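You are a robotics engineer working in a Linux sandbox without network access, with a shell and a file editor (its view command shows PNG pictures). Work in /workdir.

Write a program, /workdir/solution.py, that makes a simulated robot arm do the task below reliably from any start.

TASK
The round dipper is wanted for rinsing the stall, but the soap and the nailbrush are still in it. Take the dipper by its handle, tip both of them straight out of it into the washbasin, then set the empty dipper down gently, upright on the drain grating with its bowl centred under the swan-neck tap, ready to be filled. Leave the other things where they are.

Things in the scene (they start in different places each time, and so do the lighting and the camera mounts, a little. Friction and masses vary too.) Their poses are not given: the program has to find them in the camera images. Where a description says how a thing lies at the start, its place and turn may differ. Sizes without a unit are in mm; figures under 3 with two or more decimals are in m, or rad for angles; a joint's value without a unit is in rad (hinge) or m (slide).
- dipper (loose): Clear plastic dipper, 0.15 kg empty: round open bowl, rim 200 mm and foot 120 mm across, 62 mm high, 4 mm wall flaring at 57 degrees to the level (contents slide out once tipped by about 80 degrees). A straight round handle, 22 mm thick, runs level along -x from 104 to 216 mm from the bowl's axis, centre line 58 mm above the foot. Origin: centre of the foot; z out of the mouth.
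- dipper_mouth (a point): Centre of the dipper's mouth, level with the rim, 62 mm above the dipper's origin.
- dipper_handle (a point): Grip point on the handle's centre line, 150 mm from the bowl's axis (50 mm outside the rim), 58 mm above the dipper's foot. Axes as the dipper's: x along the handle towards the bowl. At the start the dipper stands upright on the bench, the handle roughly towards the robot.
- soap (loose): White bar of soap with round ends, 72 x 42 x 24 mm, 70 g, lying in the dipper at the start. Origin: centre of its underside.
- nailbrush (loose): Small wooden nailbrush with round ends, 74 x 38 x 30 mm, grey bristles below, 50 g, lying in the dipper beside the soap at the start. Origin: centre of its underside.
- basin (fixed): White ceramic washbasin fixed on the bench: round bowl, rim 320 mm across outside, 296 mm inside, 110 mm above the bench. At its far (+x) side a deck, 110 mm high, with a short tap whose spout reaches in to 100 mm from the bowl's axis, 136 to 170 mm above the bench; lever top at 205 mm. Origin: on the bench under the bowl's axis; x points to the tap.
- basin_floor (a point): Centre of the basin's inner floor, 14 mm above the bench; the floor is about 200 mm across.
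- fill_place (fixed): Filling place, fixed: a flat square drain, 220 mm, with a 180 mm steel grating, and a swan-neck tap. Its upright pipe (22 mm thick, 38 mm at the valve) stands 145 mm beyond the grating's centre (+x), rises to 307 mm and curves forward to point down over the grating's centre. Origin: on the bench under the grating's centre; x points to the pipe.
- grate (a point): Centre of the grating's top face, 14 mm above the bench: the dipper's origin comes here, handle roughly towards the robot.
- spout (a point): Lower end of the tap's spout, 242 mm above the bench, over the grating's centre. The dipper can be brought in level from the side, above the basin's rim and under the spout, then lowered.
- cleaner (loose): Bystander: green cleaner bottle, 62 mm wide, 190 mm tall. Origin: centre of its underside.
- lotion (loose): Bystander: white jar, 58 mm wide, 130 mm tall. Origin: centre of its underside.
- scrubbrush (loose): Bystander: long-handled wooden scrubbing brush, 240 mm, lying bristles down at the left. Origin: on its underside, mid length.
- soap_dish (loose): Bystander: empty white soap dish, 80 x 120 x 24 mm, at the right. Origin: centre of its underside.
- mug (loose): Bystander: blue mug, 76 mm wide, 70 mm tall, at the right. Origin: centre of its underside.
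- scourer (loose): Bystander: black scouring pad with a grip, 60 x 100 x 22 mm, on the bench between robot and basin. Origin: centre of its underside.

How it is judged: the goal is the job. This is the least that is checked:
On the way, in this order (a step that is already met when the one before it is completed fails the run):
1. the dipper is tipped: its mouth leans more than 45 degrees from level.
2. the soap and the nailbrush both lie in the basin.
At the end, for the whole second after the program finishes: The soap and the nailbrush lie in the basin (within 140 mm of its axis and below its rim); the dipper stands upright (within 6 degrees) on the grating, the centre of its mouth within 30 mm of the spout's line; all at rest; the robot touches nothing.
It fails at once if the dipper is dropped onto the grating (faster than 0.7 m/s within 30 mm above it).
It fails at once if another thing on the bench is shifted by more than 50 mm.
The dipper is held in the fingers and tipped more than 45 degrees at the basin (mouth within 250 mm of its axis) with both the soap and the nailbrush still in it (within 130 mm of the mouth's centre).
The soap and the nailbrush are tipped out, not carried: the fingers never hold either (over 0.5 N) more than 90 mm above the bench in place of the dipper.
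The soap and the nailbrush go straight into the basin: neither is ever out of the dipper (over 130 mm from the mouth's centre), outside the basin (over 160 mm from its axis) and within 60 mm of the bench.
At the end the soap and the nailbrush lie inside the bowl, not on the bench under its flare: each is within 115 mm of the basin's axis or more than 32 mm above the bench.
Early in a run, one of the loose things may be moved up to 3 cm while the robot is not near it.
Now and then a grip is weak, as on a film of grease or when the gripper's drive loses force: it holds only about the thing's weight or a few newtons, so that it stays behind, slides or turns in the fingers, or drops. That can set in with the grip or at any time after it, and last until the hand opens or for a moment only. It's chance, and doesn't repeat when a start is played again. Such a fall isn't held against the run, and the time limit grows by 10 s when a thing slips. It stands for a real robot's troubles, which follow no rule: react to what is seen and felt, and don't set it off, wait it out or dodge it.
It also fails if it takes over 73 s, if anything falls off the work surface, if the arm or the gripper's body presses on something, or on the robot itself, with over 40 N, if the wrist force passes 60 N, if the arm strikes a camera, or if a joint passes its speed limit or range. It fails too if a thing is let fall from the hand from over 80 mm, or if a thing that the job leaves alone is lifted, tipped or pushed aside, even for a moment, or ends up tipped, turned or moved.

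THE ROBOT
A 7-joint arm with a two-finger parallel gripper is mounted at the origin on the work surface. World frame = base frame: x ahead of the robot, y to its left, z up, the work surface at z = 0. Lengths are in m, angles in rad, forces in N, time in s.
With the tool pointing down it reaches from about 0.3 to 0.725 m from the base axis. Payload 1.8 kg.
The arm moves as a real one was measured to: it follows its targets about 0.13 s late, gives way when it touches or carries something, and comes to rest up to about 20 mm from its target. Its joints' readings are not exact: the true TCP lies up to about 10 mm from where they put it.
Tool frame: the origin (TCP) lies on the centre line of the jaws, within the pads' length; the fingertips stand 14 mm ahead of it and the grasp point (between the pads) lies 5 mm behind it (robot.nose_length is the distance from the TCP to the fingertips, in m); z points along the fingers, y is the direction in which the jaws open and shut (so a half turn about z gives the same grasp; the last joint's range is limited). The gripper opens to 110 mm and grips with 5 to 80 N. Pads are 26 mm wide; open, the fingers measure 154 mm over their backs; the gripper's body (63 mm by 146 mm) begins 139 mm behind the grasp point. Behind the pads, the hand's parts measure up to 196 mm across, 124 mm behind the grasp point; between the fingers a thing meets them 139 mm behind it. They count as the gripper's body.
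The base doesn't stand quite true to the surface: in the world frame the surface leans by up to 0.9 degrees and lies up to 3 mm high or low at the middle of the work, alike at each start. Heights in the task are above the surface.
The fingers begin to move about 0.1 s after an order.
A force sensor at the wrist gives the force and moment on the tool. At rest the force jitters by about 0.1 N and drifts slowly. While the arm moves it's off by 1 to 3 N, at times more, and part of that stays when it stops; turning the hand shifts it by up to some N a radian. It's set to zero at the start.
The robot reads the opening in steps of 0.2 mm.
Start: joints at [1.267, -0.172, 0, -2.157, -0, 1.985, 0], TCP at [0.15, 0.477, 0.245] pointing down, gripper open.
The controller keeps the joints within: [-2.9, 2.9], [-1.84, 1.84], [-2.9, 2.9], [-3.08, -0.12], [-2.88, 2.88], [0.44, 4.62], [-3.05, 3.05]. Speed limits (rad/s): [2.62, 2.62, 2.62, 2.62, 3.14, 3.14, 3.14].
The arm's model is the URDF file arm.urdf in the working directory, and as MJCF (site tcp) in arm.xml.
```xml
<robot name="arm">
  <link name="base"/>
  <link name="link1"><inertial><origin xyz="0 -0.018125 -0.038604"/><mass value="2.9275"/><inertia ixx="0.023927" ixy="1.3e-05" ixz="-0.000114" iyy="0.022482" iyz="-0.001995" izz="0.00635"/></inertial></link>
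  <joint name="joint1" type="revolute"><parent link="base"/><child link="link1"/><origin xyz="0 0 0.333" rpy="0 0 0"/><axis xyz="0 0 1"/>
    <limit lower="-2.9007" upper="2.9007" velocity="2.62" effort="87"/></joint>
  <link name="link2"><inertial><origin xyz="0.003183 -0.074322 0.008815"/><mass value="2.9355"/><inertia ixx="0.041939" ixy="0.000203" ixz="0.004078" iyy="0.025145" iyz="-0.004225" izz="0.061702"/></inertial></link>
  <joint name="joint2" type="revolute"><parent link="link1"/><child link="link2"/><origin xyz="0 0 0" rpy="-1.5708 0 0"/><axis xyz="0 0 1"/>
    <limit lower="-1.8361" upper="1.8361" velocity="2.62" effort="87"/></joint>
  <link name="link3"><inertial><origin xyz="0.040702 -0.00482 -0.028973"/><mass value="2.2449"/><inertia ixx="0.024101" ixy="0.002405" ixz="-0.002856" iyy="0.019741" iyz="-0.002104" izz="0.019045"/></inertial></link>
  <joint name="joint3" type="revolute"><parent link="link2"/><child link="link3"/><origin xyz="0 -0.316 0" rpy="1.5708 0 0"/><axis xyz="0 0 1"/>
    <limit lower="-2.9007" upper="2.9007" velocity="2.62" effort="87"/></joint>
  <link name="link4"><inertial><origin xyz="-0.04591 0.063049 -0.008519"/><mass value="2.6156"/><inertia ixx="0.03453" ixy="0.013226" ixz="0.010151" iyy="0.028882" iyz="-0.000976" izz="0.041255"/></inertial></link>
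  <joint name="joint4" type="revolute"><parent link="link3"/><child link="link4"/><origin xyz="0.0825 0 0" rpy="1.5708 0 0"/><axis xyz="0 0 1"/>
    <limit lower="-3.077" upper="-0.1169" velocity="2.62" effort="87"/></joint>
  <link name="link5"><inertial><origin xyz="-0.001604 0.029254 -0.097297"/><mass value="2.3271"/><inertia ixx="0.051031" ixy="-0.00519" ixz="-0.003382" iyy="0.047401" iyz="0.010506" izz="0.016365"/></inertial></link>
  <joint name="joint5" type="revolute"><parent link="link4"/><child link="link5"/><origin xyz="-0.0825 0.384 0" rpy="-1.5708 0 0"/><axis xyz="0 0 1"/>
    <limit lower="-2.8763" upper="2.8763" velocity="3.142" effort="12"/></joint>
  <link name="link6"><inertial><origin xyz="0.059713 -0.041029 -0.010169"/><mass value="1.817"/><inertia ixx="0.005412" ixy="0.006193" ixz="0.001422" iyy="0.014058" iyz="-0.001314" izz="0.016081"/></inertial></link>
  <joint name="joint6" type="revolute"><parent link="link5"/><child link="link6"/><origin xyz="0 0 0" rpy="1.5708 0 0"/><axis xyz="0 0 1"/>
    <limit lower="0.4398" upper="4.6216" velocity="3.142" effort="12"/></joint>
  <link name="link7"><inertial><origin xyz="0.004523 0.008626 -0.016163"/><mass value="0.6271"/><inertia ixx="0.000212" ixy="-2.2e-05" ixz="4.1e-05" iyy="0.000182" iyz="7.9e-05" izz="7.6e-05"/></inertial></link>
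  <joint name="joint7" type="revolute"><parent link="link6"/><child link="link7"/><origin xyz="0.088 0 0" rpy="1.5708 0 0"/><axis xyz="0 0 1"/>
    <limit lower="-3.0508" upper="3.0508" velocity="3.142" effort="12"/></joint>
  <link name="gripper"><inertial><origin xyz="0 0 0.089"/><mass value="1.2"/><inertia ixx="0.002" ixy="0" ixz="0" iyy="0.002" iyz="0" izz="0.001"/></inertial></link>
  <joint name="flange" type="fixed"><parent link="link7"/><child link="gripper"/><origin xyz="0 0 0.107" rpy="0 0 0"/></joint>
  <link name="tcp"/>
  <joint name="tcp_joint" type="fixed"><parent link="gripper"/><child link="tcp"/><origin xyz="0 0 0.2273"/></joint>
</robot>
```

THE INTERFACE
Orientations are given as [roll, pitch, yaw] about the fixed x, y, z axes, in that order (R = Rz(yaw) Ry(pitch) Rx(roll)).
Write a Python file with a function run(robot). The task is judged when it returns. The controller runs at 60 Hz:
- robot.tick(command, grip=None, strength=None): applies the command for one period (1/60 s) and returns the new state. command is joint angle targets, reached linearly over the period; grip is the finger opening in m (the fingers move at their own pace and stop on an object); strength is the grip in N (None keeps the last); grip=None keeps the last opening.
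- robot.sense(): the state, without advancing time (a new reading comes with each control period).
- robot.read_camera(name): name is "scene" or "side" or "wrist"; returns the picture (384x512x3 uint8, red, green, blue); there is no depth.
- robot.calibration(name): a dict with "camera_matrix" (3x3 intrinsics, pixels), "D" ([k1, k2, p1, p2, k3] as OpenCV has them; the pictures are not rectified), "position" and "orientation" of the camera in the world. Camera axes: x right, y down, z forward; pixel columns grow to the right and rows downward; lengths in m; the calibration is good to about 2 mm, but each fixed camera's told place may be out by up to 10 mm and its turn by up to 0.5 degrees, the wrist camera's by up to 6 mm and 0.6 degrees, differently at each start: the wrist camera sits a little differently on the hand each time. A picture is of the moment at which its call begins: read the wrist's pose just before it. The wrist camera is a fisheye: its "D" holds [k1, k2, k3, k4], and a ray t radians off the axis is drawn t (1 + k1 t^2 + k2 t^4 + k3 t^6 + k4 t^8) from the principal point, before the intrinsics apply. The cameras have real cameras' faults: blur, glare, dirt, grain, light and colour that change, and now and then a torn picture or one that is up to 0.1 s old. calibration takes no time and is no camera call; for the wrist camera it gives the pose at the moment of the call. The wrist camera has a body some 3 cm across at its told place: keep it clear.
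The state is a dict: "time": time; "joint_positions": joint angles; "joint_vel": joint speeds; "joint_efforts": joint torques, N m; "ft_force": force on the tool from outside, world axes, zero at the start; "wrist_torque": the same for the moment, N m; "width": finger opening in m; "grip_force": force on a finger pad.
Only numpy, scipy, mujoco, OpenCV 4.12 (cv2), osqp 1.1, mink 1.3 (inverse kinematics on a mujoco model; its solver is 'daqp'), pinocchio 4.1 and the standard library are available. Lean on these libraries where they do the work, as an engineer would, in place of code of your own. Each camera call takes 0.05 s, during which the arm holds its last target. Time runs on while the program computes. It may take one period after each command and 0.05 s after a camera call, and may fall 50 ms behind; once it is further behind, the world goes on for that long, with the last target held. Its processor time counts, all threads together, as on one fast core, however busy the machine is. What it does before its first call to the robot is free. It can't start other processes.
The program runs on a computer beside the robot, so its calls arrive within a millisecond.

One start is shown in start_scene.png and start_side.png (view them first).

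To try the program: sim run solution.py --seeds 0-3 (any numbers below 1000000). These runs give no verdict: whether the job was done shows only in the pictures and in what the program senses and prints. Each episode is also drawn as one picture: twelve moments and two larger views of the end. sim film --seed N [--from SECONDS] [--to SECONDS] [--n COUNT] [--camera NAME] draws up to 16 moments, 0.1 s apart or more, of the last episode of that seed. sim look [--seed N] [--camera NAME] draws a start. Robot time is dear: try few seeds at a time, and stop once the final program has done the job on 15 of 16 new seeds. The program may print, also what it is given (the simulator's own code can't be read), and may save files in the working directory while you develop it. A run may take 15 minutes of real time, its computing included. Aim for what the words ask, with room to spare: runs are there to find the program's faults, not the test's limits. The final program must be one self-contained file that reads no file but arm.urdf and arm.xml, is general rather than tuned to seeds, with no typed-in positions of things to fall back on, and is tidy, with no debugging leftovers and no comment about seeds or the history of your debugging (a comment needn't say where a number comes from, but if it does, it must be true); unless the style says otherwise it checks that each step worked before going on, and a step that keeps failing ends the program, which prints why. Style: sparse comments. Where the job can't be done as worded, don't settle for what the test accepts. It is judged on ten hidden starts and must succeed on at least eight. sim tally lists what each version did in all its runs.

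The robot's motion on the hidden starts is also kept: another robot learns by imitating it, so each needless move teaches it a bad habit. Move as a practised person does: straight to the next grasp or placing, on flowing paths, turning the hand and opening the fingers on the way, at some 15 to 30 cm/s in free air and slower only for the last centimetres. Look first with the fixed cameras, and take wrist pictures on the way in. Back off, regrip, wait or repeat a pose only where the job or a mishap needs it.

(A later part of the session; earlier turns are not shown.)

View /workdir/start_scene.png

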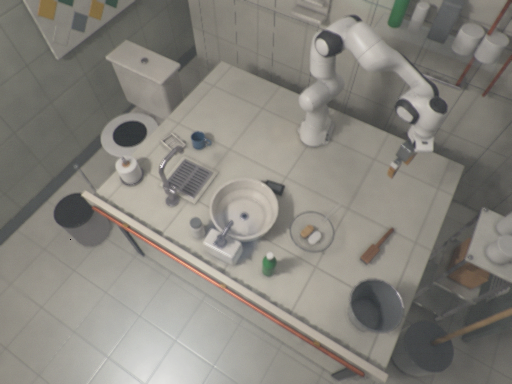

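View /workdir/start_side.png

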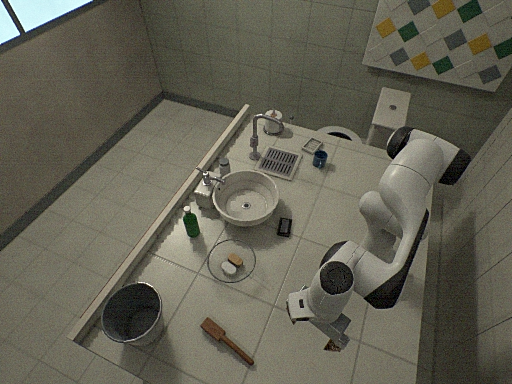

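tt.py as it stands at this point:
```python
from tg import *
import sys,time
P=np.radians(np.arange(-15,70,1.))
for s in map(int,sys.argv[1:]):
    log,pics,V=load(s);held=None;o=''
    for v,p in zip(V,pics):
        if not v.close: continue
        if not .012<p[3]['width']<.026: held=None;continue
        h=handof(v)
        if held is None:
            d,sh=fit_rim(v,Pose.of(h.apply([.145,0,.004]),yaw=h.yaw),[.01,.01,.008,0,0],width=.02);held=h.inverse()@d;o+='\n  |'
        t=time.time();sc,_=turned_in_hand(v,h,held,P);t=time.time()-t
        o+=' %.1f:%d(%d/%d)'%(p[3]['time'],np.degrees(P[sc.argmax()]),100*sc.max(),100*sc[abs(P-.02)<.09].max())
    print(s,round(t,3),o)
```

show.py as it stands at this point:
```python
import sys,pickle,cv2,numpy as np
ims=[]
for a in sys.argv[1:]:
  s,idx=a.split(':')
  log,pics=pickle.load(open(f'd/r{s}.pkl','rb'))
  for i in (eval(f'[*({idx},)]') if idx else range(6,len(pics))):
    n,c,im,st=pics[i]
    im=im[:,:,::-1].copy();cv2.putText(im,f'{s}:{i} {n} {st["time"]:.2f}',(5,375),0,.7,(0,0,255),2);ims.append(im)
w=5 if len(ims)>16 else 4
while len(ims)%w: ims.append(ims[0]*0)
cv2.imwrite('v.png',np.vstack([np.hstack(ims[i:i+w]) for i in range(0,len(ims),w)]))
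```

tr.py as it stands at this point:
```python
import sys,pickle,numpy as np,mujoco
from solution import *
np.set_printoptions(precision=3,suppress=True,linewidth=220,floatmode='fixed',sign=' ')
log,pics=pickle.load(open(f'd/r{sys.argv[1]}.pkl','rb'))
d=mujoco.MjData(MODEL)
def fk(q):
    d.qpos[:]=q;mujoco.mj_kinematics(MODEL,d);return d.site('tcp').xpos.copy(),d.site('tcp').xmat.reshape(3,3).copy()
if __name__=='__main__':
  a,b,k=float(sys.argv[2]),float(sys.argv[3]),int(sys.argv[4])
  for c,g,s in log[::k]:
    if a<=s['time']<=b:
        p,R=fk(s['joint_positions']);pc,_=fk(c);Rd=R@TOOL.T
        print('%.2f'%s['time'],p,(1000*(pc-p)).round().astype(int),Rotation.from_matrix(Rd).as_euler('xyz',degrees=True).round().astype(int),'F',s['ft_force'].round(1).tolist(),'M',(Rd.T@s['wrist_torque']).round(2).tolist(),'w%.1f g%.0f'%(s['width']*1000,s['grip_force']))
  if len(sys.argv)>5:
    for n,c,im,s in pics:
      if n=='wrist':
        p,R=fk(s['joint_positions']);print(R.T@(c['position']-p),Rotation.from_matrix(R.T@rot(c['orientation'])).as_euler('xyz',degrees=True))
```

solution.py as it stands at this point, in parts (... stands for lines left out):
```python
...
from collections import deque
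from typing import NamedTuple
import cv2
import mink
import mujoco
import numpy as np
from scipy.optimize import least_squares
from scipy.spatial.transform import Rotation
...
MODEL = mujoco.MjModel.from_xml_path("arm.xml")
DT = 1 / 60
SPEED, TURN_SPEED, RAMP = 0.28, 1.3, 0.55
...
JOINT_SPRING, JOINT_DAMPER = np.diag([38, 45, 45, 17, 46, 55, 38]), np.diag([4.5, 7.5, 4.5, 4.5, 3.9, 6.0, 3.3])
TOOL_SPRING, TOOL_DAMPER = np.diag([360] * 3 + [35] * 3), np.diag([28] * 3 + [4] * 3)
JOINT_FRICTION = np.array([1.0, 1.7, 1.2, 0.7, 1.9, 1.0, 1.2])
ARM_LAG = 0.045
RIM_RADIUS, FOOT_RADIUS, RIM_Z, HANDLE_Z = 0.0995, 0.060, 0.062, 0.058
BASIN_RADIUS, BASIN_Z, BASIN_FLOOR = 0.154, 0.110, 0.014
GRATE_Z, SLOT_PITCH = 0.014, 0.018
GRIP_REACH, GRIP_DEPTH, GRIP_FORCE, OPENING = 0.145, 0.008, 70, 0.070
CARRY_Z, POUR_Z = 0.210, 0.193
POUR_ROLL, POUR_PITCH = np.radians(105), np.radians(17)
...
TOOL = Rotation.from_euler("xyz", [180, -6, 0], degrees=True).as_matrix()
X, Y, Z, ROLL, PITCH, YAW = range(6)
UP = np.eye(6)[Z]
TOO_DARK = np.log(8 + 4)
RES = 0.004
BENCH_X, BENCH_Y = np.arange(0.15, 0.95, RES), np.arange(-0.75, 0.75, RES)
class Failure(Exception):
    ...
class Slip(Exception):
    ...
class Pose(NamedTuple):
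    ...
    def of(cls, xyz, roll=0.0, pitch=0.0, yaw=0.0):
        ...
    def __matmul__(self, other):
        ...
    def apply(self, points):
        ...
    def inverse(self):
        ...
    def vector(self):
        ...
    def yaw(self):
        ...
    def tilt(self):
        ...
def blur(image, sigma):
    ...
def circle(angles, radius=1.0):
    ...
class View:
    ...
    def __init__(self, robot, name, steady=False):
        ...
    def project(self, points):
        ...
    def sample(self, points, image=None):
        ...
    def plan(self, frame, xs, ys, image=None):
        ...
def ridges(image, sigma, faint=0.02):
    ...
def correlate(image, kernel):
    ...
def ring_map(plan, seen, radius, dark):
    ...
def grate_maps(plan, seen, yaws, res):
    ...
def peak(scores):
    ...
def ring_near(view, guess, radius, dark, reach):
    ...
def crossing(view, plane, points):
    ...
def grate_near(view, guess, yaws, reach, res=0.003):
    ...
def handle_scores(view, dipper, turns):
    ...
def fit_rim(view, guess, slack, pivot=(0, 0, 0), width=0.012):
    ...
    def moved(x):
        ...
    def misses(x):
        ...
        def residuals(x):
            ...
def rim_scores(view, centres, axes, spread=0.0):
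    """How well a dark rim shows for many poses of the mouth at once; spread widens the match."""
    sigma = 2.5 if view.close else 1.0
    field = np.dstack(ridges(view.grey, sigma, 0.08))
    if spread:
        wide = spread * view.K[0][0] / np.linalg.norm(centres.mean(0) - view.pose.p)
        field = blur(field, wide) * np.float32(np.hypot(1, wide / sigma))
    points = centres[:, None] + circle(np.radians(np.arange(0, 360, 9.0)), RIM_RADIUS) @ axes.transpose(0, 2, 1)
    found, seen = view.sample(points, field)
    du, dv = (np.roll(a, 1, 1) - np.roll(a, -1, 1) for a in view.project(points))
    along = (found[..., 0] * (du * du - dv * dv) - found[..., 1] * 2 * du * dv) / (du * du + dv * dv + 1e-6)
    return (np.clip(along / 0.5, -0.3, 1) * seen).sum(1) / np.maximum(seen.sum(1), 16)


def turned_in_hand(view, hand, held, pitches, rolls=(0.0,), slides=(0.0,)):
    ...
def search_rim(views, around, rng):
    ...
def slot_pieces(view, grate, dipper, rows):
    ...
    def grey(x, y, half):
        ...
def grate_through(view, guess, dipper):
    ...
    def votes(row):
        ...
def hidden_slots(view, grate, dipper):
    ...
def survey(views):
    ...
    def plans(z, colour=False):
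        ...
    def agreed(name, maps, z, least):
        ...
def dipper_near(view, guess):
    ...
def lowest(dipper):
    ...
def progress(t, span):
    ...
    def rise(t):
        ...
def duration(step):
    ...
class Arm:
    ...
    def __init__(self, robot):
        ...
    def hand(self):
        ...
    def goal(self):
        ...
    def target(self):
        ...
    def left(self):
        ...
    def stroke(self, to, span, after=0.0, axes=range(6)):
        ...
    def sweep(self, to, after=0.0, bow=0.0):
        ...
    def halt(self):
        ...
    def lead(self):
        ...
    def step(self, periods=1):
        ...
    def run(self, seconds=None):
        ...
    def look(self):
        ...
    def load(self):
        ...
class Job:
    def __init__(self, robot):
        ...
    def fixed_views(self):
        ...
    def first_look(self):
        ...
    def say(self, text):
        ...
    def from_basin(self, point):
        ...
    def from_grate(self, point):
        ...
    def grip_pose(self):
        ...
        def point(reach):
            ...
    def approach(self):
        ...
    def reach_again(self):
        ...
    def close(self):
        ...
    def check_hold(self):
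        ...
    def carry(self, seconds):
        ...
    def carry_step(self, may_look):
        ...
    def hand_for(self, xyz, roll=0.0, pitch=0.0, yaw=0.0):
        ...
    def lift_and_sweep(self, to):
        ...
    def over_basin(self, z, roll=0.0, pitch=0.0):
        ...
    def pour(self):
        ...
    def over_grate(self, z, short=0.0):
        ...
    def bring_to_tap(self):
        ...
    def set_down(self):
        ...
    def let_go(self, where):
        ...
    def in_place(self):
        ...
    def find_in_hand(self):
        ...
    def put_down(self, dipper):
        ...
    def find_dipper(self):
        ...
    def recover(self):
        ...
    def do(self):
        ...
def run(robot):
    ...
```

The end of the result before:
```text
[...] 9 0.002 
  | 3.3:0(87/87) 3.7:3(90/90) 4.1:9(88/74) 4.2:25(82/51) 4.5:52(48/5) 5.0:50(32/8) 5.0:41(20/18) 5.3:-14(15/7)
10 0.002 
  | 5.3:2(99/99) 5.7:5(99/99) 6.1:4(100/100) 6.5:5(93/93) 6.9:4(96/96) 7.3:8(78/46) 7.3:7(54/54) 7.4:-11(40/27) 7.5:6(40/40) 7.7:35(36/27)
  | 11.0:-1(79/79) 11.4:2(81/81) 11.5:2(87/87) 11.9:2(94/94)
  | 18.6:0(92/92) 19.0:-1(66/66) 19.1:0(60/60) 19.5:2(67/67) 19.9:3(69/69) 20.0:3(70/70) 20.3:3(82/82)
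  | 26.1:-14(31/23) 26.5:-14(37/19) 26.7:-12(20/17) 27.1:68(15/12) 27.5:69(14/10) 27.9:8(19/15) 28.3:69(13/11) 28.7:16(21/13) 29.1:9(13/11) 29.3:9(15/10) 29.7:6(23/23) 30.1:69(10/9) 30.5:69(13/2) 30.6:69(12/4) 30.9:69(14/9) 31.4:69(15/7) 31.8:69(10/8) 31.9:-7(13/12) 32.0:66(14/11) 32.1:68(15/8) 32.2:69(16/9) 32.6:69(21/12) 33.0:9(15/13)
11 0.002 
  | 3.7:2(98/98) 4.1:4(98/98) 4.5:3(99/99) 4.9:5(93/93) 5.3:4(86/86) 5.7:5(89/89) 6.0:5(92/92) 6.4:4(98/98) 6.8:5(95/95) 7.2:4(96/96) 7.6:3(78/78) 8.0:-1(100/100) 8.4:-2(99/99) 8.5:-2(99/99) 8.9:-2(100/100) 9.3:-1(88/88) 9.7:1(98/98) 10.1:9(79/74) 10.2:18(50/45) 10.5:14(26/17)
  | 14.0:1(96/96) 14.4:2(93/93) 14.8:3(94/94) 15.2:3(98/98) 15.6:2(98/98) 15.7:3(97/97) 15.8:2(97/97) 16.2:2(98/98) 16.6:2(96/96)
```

```bash
cd /workdir; sed -i 's/sigma = 2.5 if view.close else 1.0/sigma = 3.5 if view.close else 1.0/' solution.py; python tt.py 1 2 3 5 7 8 9 10; python - <<'E'
import pickle
log,pics=pickle.load(open('d/r10.pkl','rb'));print([(i,p[0][:2],round(p[3]['time'],1)) for i,p in enumerate(pics) if p[0]=='wrist'])
E
python show.py 10:13,14,15,17,18,19,26,27,30,32,33,35,36,43,46,48,49,56,63,64,68,72,78,-1
```

View /workdir/v.png

```text
1 0.003 
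  | 5.7:3(96/96) 6.2:5(96/96) 6.6:5(99/99) 7.0:7(93/91) 7.5:10(78/75) 7.5:1(85/85) 8.0:5(86/86) 8.2:1(79/79) 8.7:10(84/83) 9.1:6(85/85) 9.5:6(85/85) 10.0:5(92/92) 10.4:0(94/94) 10.9:0(94/94) 11.3:0(94/94) 11.8:8(68/68) 12.2:2(87/87) 12.7:9(69/67) 13.1:5(83/83) 13.4:6(89/89) 13.5:5(73/73) 13.7:9(73/71)
2 0.003 
  | 5.4:3(83/83) 5.8:4(85/85) 6.2:3(86/86) 6.7:3(96/96) 7.0:6(65/65) 7.0:13(74/66) 7.1:13(90/72) 8.2:10(88/72)
3 0.003 
  | 5.3:-1(100/100) 5.8:0(100/100) 6.2:1(99/99) 6.7:2(73/73) 7.1:0(81/81) 7.6:2(76/76) 8.0:3(97/97) 8.4:3(95/95) 8.9:3(90/90) 9.3:1(90/90) 9.7:0(98/98) 10.2:0(92/92) 10.7:-1(97/97) 11.1:0(79/79) 11.6:5(86/86) 12.0:-3(90/90) 12.4:-2(95/95) 12.9:-1(93/93) 13.0:-2(94/94) 13.1:-3(92/92)
5 0.003 
  | 3.3:-2(95/95) 3.7:8(94/92) 4.1:6(99/99) 4.5:7(97/95) 4.9:3(94/94) 5.3:1(100/100) 5.6:3(100/100) 6.0:7(76/76) 6.4:5(73/73) 6.8:-2(74/74) 7.2:8(56/51) 7.6:8(62/61) 8.0:8(72/70) 8.2:7(71/70) 8.6:7(69/67) 8.9:-3(52/52) 9.3:-2(76/76) 9.8:7(80/79) 9.8:5(80/80) 10.2:-2(80/80) 10.6:1(81/81) 10.8:6(77/77) 10.9:9(71/69) 11.0:-2(71/71) 11.4:18(72/71) 11.8:6(81/81)
7 0.003 
  | 5.4:1(97/97) 5.8:4(92/92) 6.2:2(77/77) 6.6:2(90/90) 7.0:1(100/100) 7.2:2(99/99) 7.6:2(90/90) 8.0:6(87/87) 8.4:4(87/87) 8.8:3(96/96) 9.2:1(88/88) 9.6:3(81/81) 9.8:3(81/81) 10.2:2(83/83) 10.6:6(69/69) 11.0:5(77/77) 11.4:-2(76/76) 11.8:-4(84/84) 12.2:2(93/93) 12.3:0(93/93) 12.4:0(98/98) 12.5:3(97/97) 12.9:3(94/94) 13.3:0(100/100)
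8 0.003 
  | 3.6:0(98/98) 4.0:4(97/97) 4.4:33(88/39) 4.8:51(52/9) 4.9:52(51/1) 5.2:53(66/11)
  | 8.3:1(92/92) 8.7:4(89/89) 9.1:2(78/78) 9.5:2(79/79) 9.9:2(81/81) 10.2:5(83/83) 10.6:4(99/99) 11.0:3(100/100) 11.4:4(96/96) 11.8:1(99/99) 12.2:-2(77/77) 12.6:4(74/74) 12.8:4(74/74) 13.2:3(73/73) 13.6:5(72/72) 14.0:4(73/73) 14.4:6(79/79) 14.8:4(81/81) 15.2:4(80/80) 15.4:5(79/79) 15.6:5(77/77) 15.7:6(76/76) 16.1:5(78/78) 16.4:3(77/77)
9 0.003 
  | 3.3:2(99/99) 3.7:3(100/100) 4.1:9(99/87) 4.2:25(91/53) 4.5:54(57/4) 5.0:51(36/9) 5.0:-12(23/21) 5.3:-14(21/10)
10 0.003 
  | 5.3:-1(100/100) 5.7:2(100/100) 6.1:3(100/100) 6.5:5(93/93) 6.9:4(97/97) 7.3:9(87/70) 7.3:17(57/54) 7.4:-7(48/37) 7.5:7(49/48) 7.7:35(38/32)
  | 11.0:-1(87/87) 11.4:2(87/87) 11.5:2(95/95) 11.9:2(99/99)
  | 18.6:-1(94/94) 19.0:-1(69/69) 19.1:2(63/63) 19.5:1(72/72) 19.9:3(71/71) 20.0:3(71/71) 20.3:6(85/85)
  | 26.1:-14(38/31) 26.5:-14(47/22) 26.7:-13(23/18) 27.1:68(16/13) 27.5:69(19/14) 27.9:8(22/18) 28.3:9(12/10) 28.7:17(23/13) 29.1:6(16/16) 29.3:6(16/16) 29.7:7(28/28) 30.1:10(12/12) 30.5:69(13/5) 30.6:69(12/5) 30.9:69(17/12) 31.4:69(15/4) 31.8:69(13/10) 31.9:-11(14/13) 32.0:18(16/12) 32.1:68(16/6) 32.2:69(17/7) 32.6:69(24/13) 33.0:10(17/15)
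[(6, 'wr', 3.6), (7, 'wr', 3.8), (8, 'wr', 3.9), (9, 'wr', 5.3), (10, 'wr', 5.7), (11, 'wr', 6.1), (12, 'wr', 6.5), (13, 'wr', 6.9), (14, 'wr', 7.3), (15, 'wr', 7.3), (16, 'wr', 7.4), (17, 'wr', 7.5), (18, 'wr', 7.7), (19, 'wr', 9.4), (26, 'wr', 11.0), (27, 'wr', 11.4), (28, 'wr', 11.5), (29, 'wr', 11.9), (30, 'wr', 12.3), (31, 'wr', 12.4), (32, 'wr', 12.8), (33, 'wr', 13.2), (34, 'wr', 13.6), (35, 'wr', 13.7), (36, 'wr', 13.9), (37, 'wr', 16.9), (44, 'wr', 18.6), (45, 'wr', 19.0), (46, 'wr', 19.1), (47, 'wr', 19.5), (48, 'wr', 19.9), (49, 'wr', 20.0), (50, 'wr', 20.3), (51, 'wr', 22.1), (58, 'wr', 23.7), (65, 'wr', 26.1), (66, 'wr', 26.5), (67, 'wr', 26.7), (68, 'wr', 27.1), (69, 'wr', 27.5), (70, 'wr', 27.9), (71, 'wr', 28.3), (72, 'wr', 28.7), (73, 'wr', 29.1), (74, 'wr', 29.3), (75, 'wr', 29.7), (76, 'wr', 30.1), (77, 'wr', 30.5), (78, 'wr', 30.6), (79, 'wr', 30.9), (80, 'wr', 31.4), (81, 'wr', 31.8), (82, 'wr', 31.9), (83, 'wr', 32.0), (84, 'wr', 32.1), (85, 'wr', 32.2), (86, 'wr', 32.6), (87, 'wr', 33.0), (88, 'wr', 35.1)]
```

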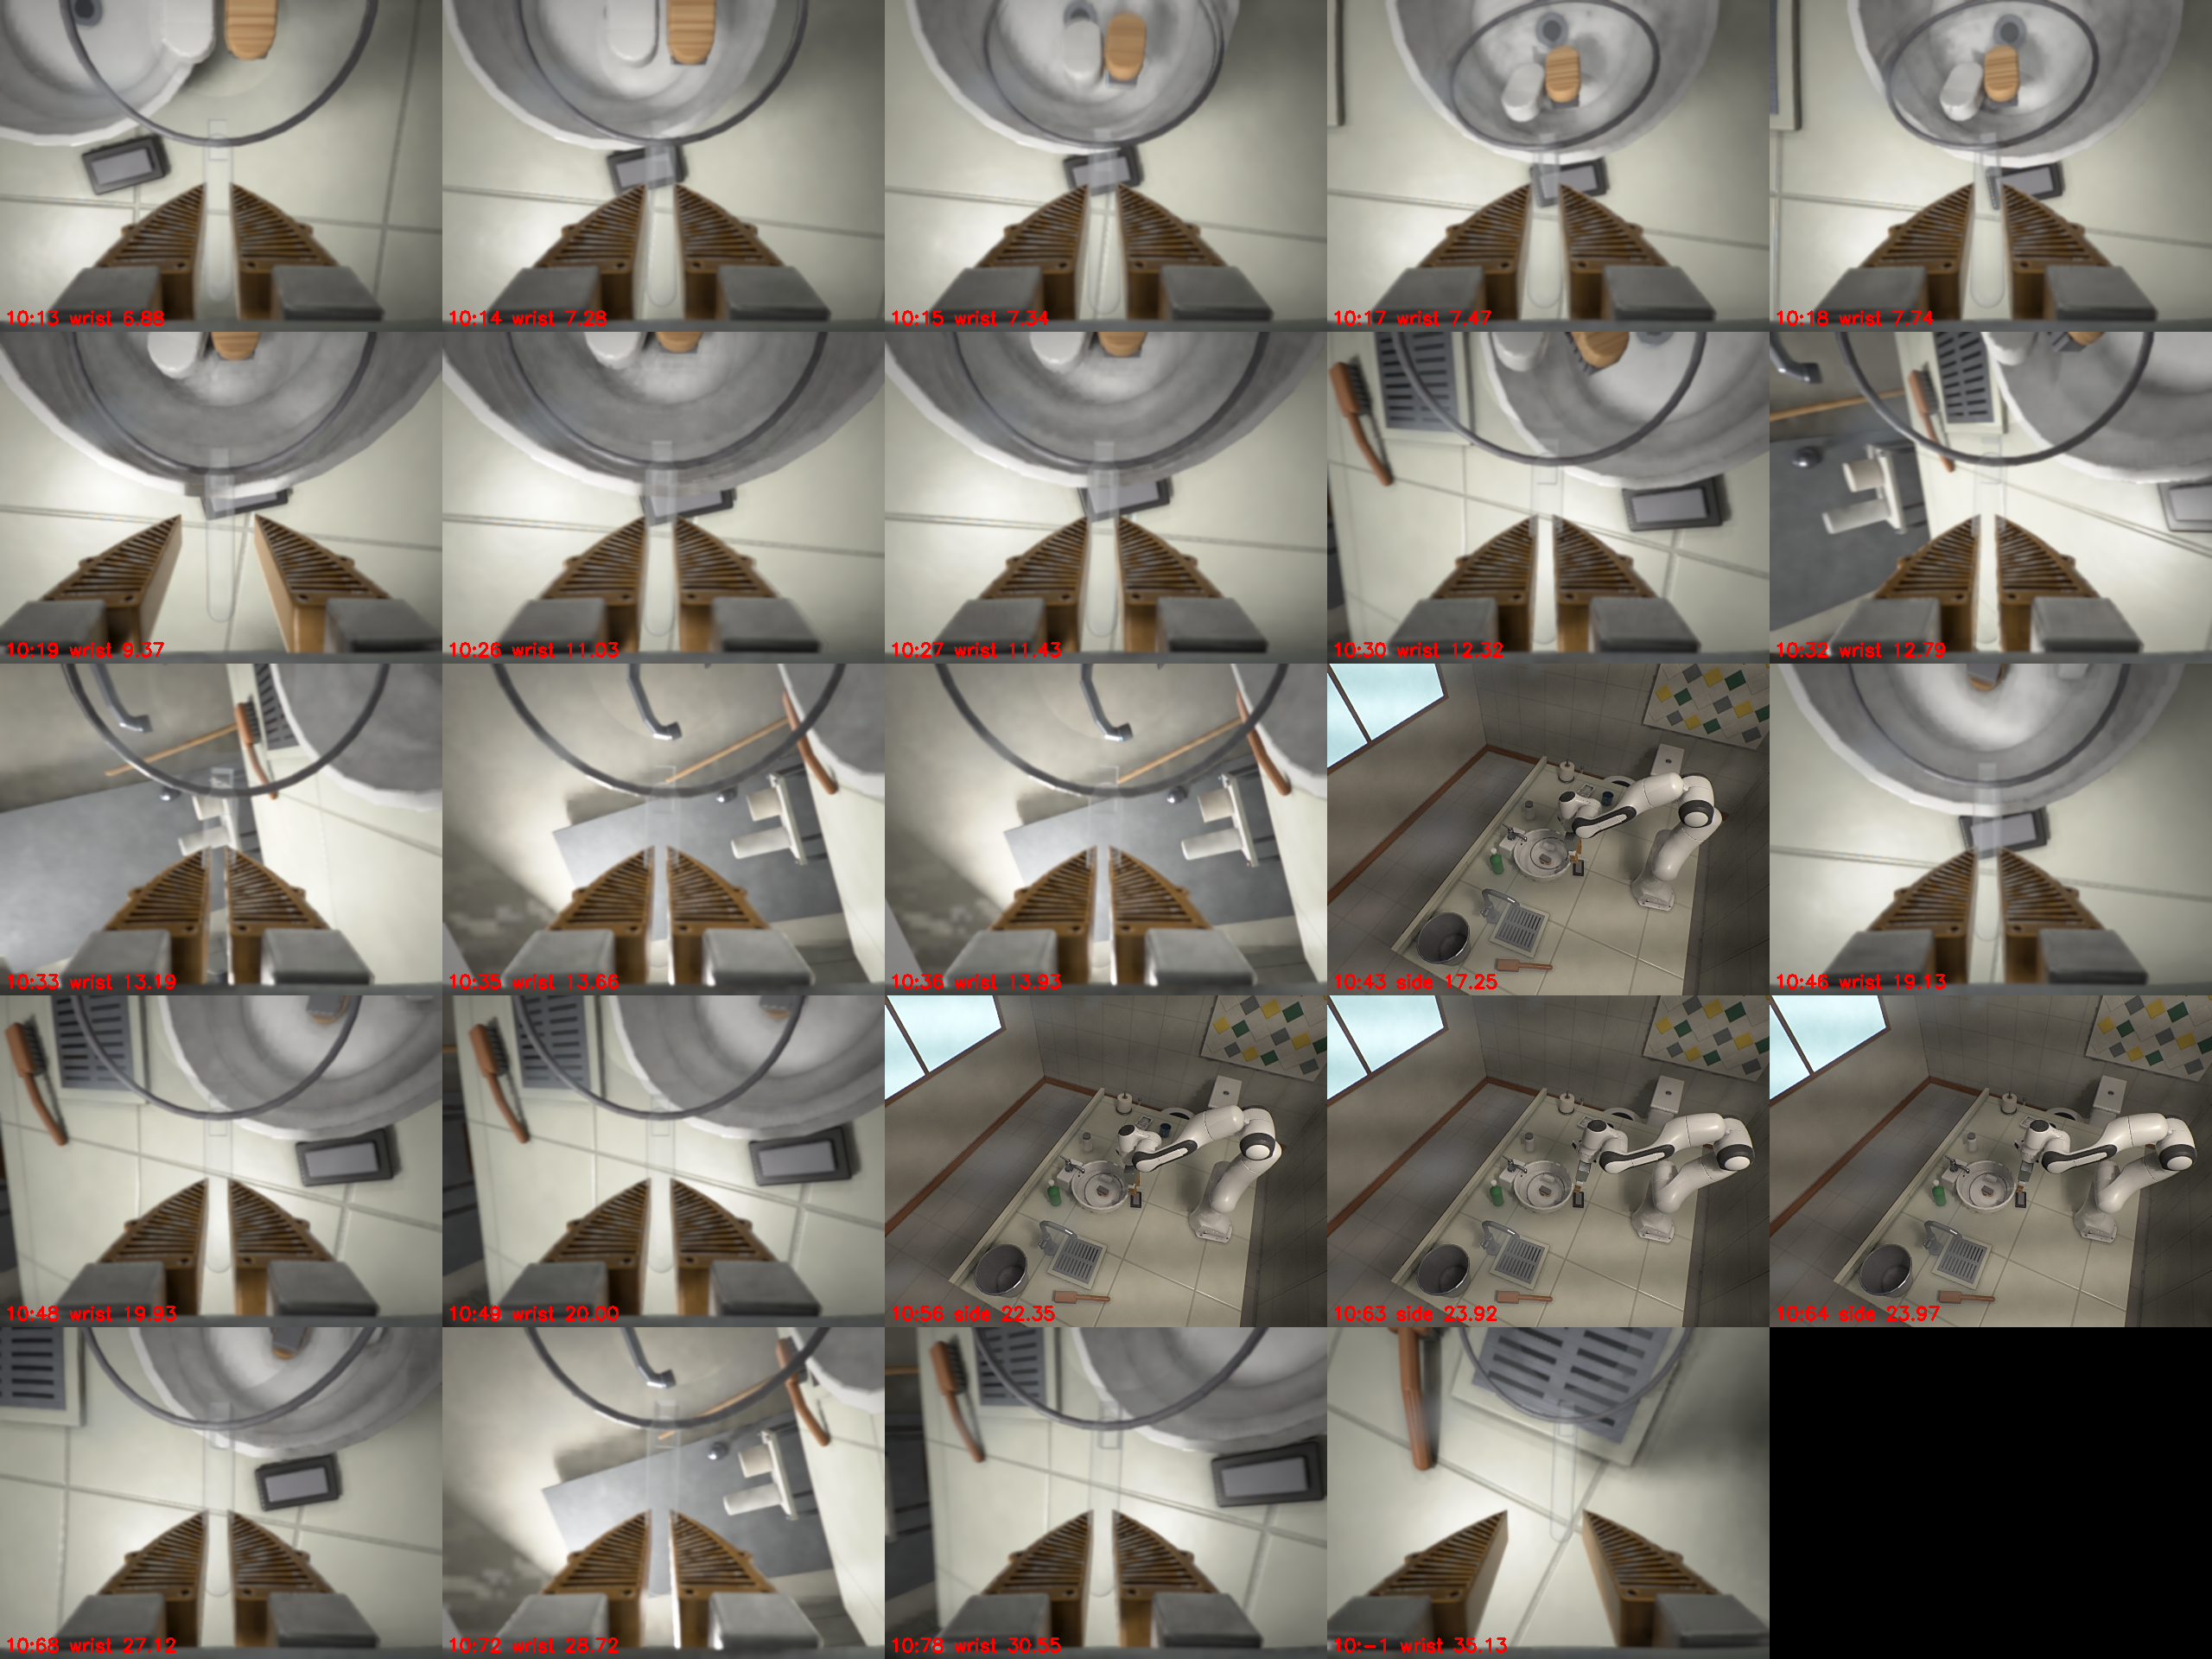

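```bash
cd /workdir; python tr.py 10 9 14 6; python tr.py 10 18 20.3 8
```

```text
9.07 [ 0.382  0.048  0.134] [ 3  3  4] [  0  17   6] F [0.1, 0.8, 0.6] M [0.15, -0.4, 0.07] w18.1 g70
9.17 [ 0.382  0.048  0.134] [ 3  3  4] [  0  17   6] F [0.4, 0.8, 0.5] M [0.05, -0.41, 0.05] w19.9 g9
9.27 [ 0.382  0.048  0.134] [ 3  3  3] [  0  17   6] F [0.5, 0.5, 0.0] M [-0.0, -0.47, 0.01] w48.8 g0
9.37 [ 0.382  0.048  0.134] [ 3  3  3] [  0  17   6] F [0.9, 0.6, 0.1] M [0.02, -0.49, 0.0] w58.6 g0
10.11 [ 0.382  0.048  0.134] [-2  3  1] [  0  17   6] F [0.5, 0.4, -0.1] M [0.0, -0.47, 0.02] w59.9 g0
10.21 [ 0.382  0.049  0.133] [-9  2 -2] [  0  17   6] F [1.2, 0.4, 0.6] M [-0.04, -0.52, 0.01] w59.9 g0
10.31 [ 0.381  0.050  0.129] [-12  -1  -3] [  0  16   7] F [1.2, 0.4, 0.3] M [0.01, -0.52, 0.02] w59.9 g0
10.41 [ 0.378  0.051  0.123] [-9 -3 -1] [-1 15  7] F [1.7, 0.7, -0.4] M [0.07, -0.45, 0.03] w59.9 g0
10.51 [ 0.374  0.051  0.117] [-3 -4  3] [-2 15  7] F [0.3, 0.2, -0.6] M [0.12, -0.34, 0.02] w59.9 g0
10.61 [ 0.371  0.050  0.114] [ 3 -3  6] [-2 14  7] F [0.1, 0.7, -0.6] M [0.13, -0.29, 0.03] w59.9 g0
10.71 [ 0.371  0.050  0.114] [ 5 -2  7] [-2 14  6] F [0.6, 0.3, -0.1] M [0.09, -0.36, 0.02] w59.9 g0
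10.81 [ 0.372  0.050  0.115] [ 3 -2  7] [-2 14  6] F [1.0, 0.6, 0.5] M [0.1, -0.38, 0.0] w59.9 g0
10.91 [ 0.372  0.050  0.115] [ 2 -2  6] [-2 14  6] F [0.8, 0.7, 0.3] M [0.12, -0.38, 0.01] w34.0 g0
11.01 [ 0.372  0.050  0.115] [ 2 -2  6] [-2 14  6] F [0.7, 0.8, -0.5] M [0.13, -0.4, 0.02] w18.1 g70
11.16 [ 0.372  0.050  0.115] [-2 -3 11] [-2 14  6] F [0.7, 0.6, -0.3] M [0.12, -0.4, 0.03] w18.1 g70
11.26 [ 0.372  0.049  0.116] [-8 -5 22] [-2 14  6] F [1.5, 1.7, -2.4] M [0.33, -0.48, 0.12] w18.1 g70
11.36 [ 0.372  0.047  0.121] [-11  -3  32] [-2 13  6] F [1.4, 0.6, -3.8] M [0.11, -0.11, 0.03] w18.1 g70
11.51 [ 0.368  0.043  0.140] [-9  7 41] [-1 10  6] F [1.2, 0.2, -3.9] M [-0.1, 0.1, -0.01] w18.1 g70
11.66 [ 0.367  0.050  0.168] [-1 32 30] [ 1  5  6] F [0.2, -1.2, -2.7] M [-0.35, 0.43, -0.07] w18.1 g70
11.76 [ 0.368  0.065  0.187] [  9  23  17] [ 2  2  7] F [-0.9, 1.0, -1.0] M [-0.08, 0.54, -0.02] w18.1 g70
11.86 [ 0.370  0.081  0.199] [14 -1  8] [ 5  1  8] F [-0.6, 3.2, 0.2] M [0.11, 0.48, 0.02] w18.1 g70
12.01 [ 0.372  0.089  0.202] [19 -4 -1] [ 11   1   8] F [1.1, 2.4, -1.9] M [-0.45, 0.55, -0.01] w18.1 g70
12.11 [ 0.373  0.086  0.201] [17 -4  5] [ 16   2   8] F [0.9, 1.7, -2.0] M [-0.83, 0.73, -0.16] w11.6 g72
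12.21 [ 0.372  0.082  0.199] [ 16   5   8] [ 22   3   8] F [1.5, -0.7, -1.7] M [-1.25, 0.42, -0.22] w11.5 g73
12.31 [ 0.374  0.081  0.199] [ 14   8  10] [ 28   4   8] F [0.9, -0.6, -1.8] M [-1.68, 0.27, -0.37] w11.3 g73
12.51 [ 0.375  0.084  0.201] [ 11   8  12] [ 39   6   9] F [0.8, -0.6, -1.0] M [-2.12, -0.04, -0.41] w11.3 g73
12.61 [ 0.373  0.088  0.203] [ 12   4  13] [ 45   8   9] F [0.6, 1.4, -1.2] M [-2.17, 0.05, -0.4] w11.2 g73
12.71 [ 0.372  0.090  0.206] [ 13   1  14] [ 51   9   9] F [1.3, 0.7, -1.1] M [-2.47, -0.05, -0.51] w11.2 g73
12.86 [ 0.372  0.092  0.211] [12 -2 15] [ 60  10   9] F [1.1, 0.8, -0.9] M [-2.43, -0.19, -0.48] w11.2 g74
12.96 [ 0.372  0.092  0.213] [ 11   0  16] [ 66  11   9] F [1.7, 0.3, -0.1] M [-2.8, -0.31, -0.54] w11.2 g74
13.06 [ 0.373  0.094  0.217] [11 -2 16] [ 72  12   9] F [1.5, 0.9, -0.8] M [-2.82, -0.41, -0.54] w11.0 g74
13.16 [ 0.373  0.095  0.221] [11 -3 15] [ 78  13   9] F [0.5, 0.8, -0.7] M [-2.79, -0.48, -0.49] w11.3 g72
13.31 [ 0.375  0.095  0.227] [ 9 -4 14] [ 87  14   9] F [1.6, -0.4, 0.6] M [-2.78, -0.74, -0.46] w10.7 g73
13.41 [ 0.376  0.096  0.232] [ 8 -5 14] [ 93  15   9] F [1.4, -0.2, 0.9] M [-2.67, -0.79, -0.43] w10.3 g74
13.51 [ 0.376  0.096  0.235] [ 7 -5 17] [ 99  15   9] F [0.9, 0.1, -0.0] M [-2.71, -0.81, -0.45] w10.1 g74
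13.66 [ 0.377  0.096  0.239] [ 6 -5 18] [ 105   16    9] F [1.2, 0.4, -0.4] M [-2.62, -0.9, -0.43] w10.1 g74
13.81 [ 0.378  0.095  0.241] [ 2 -5 16] [ 107   17    9] F [1.0, 0.8, -0.8] M [-2.74, -0.99, -0.48] w10.1 g74
13.91 [ 0.380  0.094  0.243] [-1 -3  9] [ 106   16    9] F [2.0, -0.1, 1.4] M [-2.44, -0.92, -0.39] w10.1 g74
18.10 [ 0.369  0.043  0.124] [ 0 -2  4] [-1  9  8] F [-0.5, 0.8, -0.3] M [0.12, -0.05, 0.02] w59.9 g0
18.23 [ 0.367  0.042  0.124] [ 9 -2  4] [-2  7  8] F [-0.3, -0.2, -0.3] M [0.09, 0.05, 0.01] w59.9 g0
18.37 [ 0.368  0.043  0.126] [ 5 -2  3] [-2  7  8] F [0.8, 0.6, 0.0] M [0.09, -0.08, 0.01] w59.9 g0
18.50 [ 0.370  0.043  0.127] [ 3 -2  2] [-2  7  8] F [0.8, 0.5, -0.2] M [0.09, -0.09, 0.02] w40.2 g0
18.63 [ 0.370  0.043  0.127] [ 3 -2  2] [-2  7  8] F [0.8, 0.4, -0.8] M [0.03, -0.13, -0.01] w15.1 g70
18.82 [ 0.370  0.043  0.127] [-2 -3 12] [-2  7  8] F [0.6, 0.9, -0.6] M [0.09, -0.09, -0.02] w16.2 g52
18.95 [ 0.370  0.041  0.129] [-7 -2 29] [-2  6  8] F [1.3, 0.9, -1.9] M [0.16, -0.12, 0.06] w16.2 g52
19.13 [ 0.370  0.038  0.150] [-18  13  44] [-1  5  7] F [0.6, 0.2, -2.9] M [-0.13, 0.25, -0.01] w15.3 g70
19.32 [ 0.363  0.050  0.186] [-6 31 26] [ 1  2  8] F [-0.1, -0.2, -1.0] M [-0.22, 0.41, -0.03] w15.3 g70
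19.45 [ 0.360  0.072  0.207] [ 14   4   5] [ 3  0  8] F [-0.1, 3.3, 1.7] M [0.24, 0.48, 0.07] w15.3 g70
19.63 [ 0.364  0.083  0.211] [15 -5 -1] [ 11   1   8] F [0.7, 0.4, 0.1] M [-0.74, 0.26, -0.13] w15.3 g70
19.77 [ 0.364  0.082  0.209] [ 14   0   5] [ 19   2   8] F [1.0, 1.3, -0.9] M [-0.91, 0.31, -0.14] w15.3 g70
19.90 [ 0.364  0.079  0.208] [ 12   6   8] [ 27   4   8] F [1.2, -0.1, -0.5] M [-1.36, 0.21, -0.2] w15.3 g70
20.13 [ 0.364  0.080  0.209] [-11  21  20] [ 39   6   9] F [2.3, -2.1, -1.8] M [-1.79, -0.2, -0.26] w15.3 g70
20.27 [ 0.363  0.086  0.207] [-1  2 13] [ 39   6  10] F [1.3, 2.3, -1.4] M [-1.62, 0.03, -0.22] w15.3 g70
```

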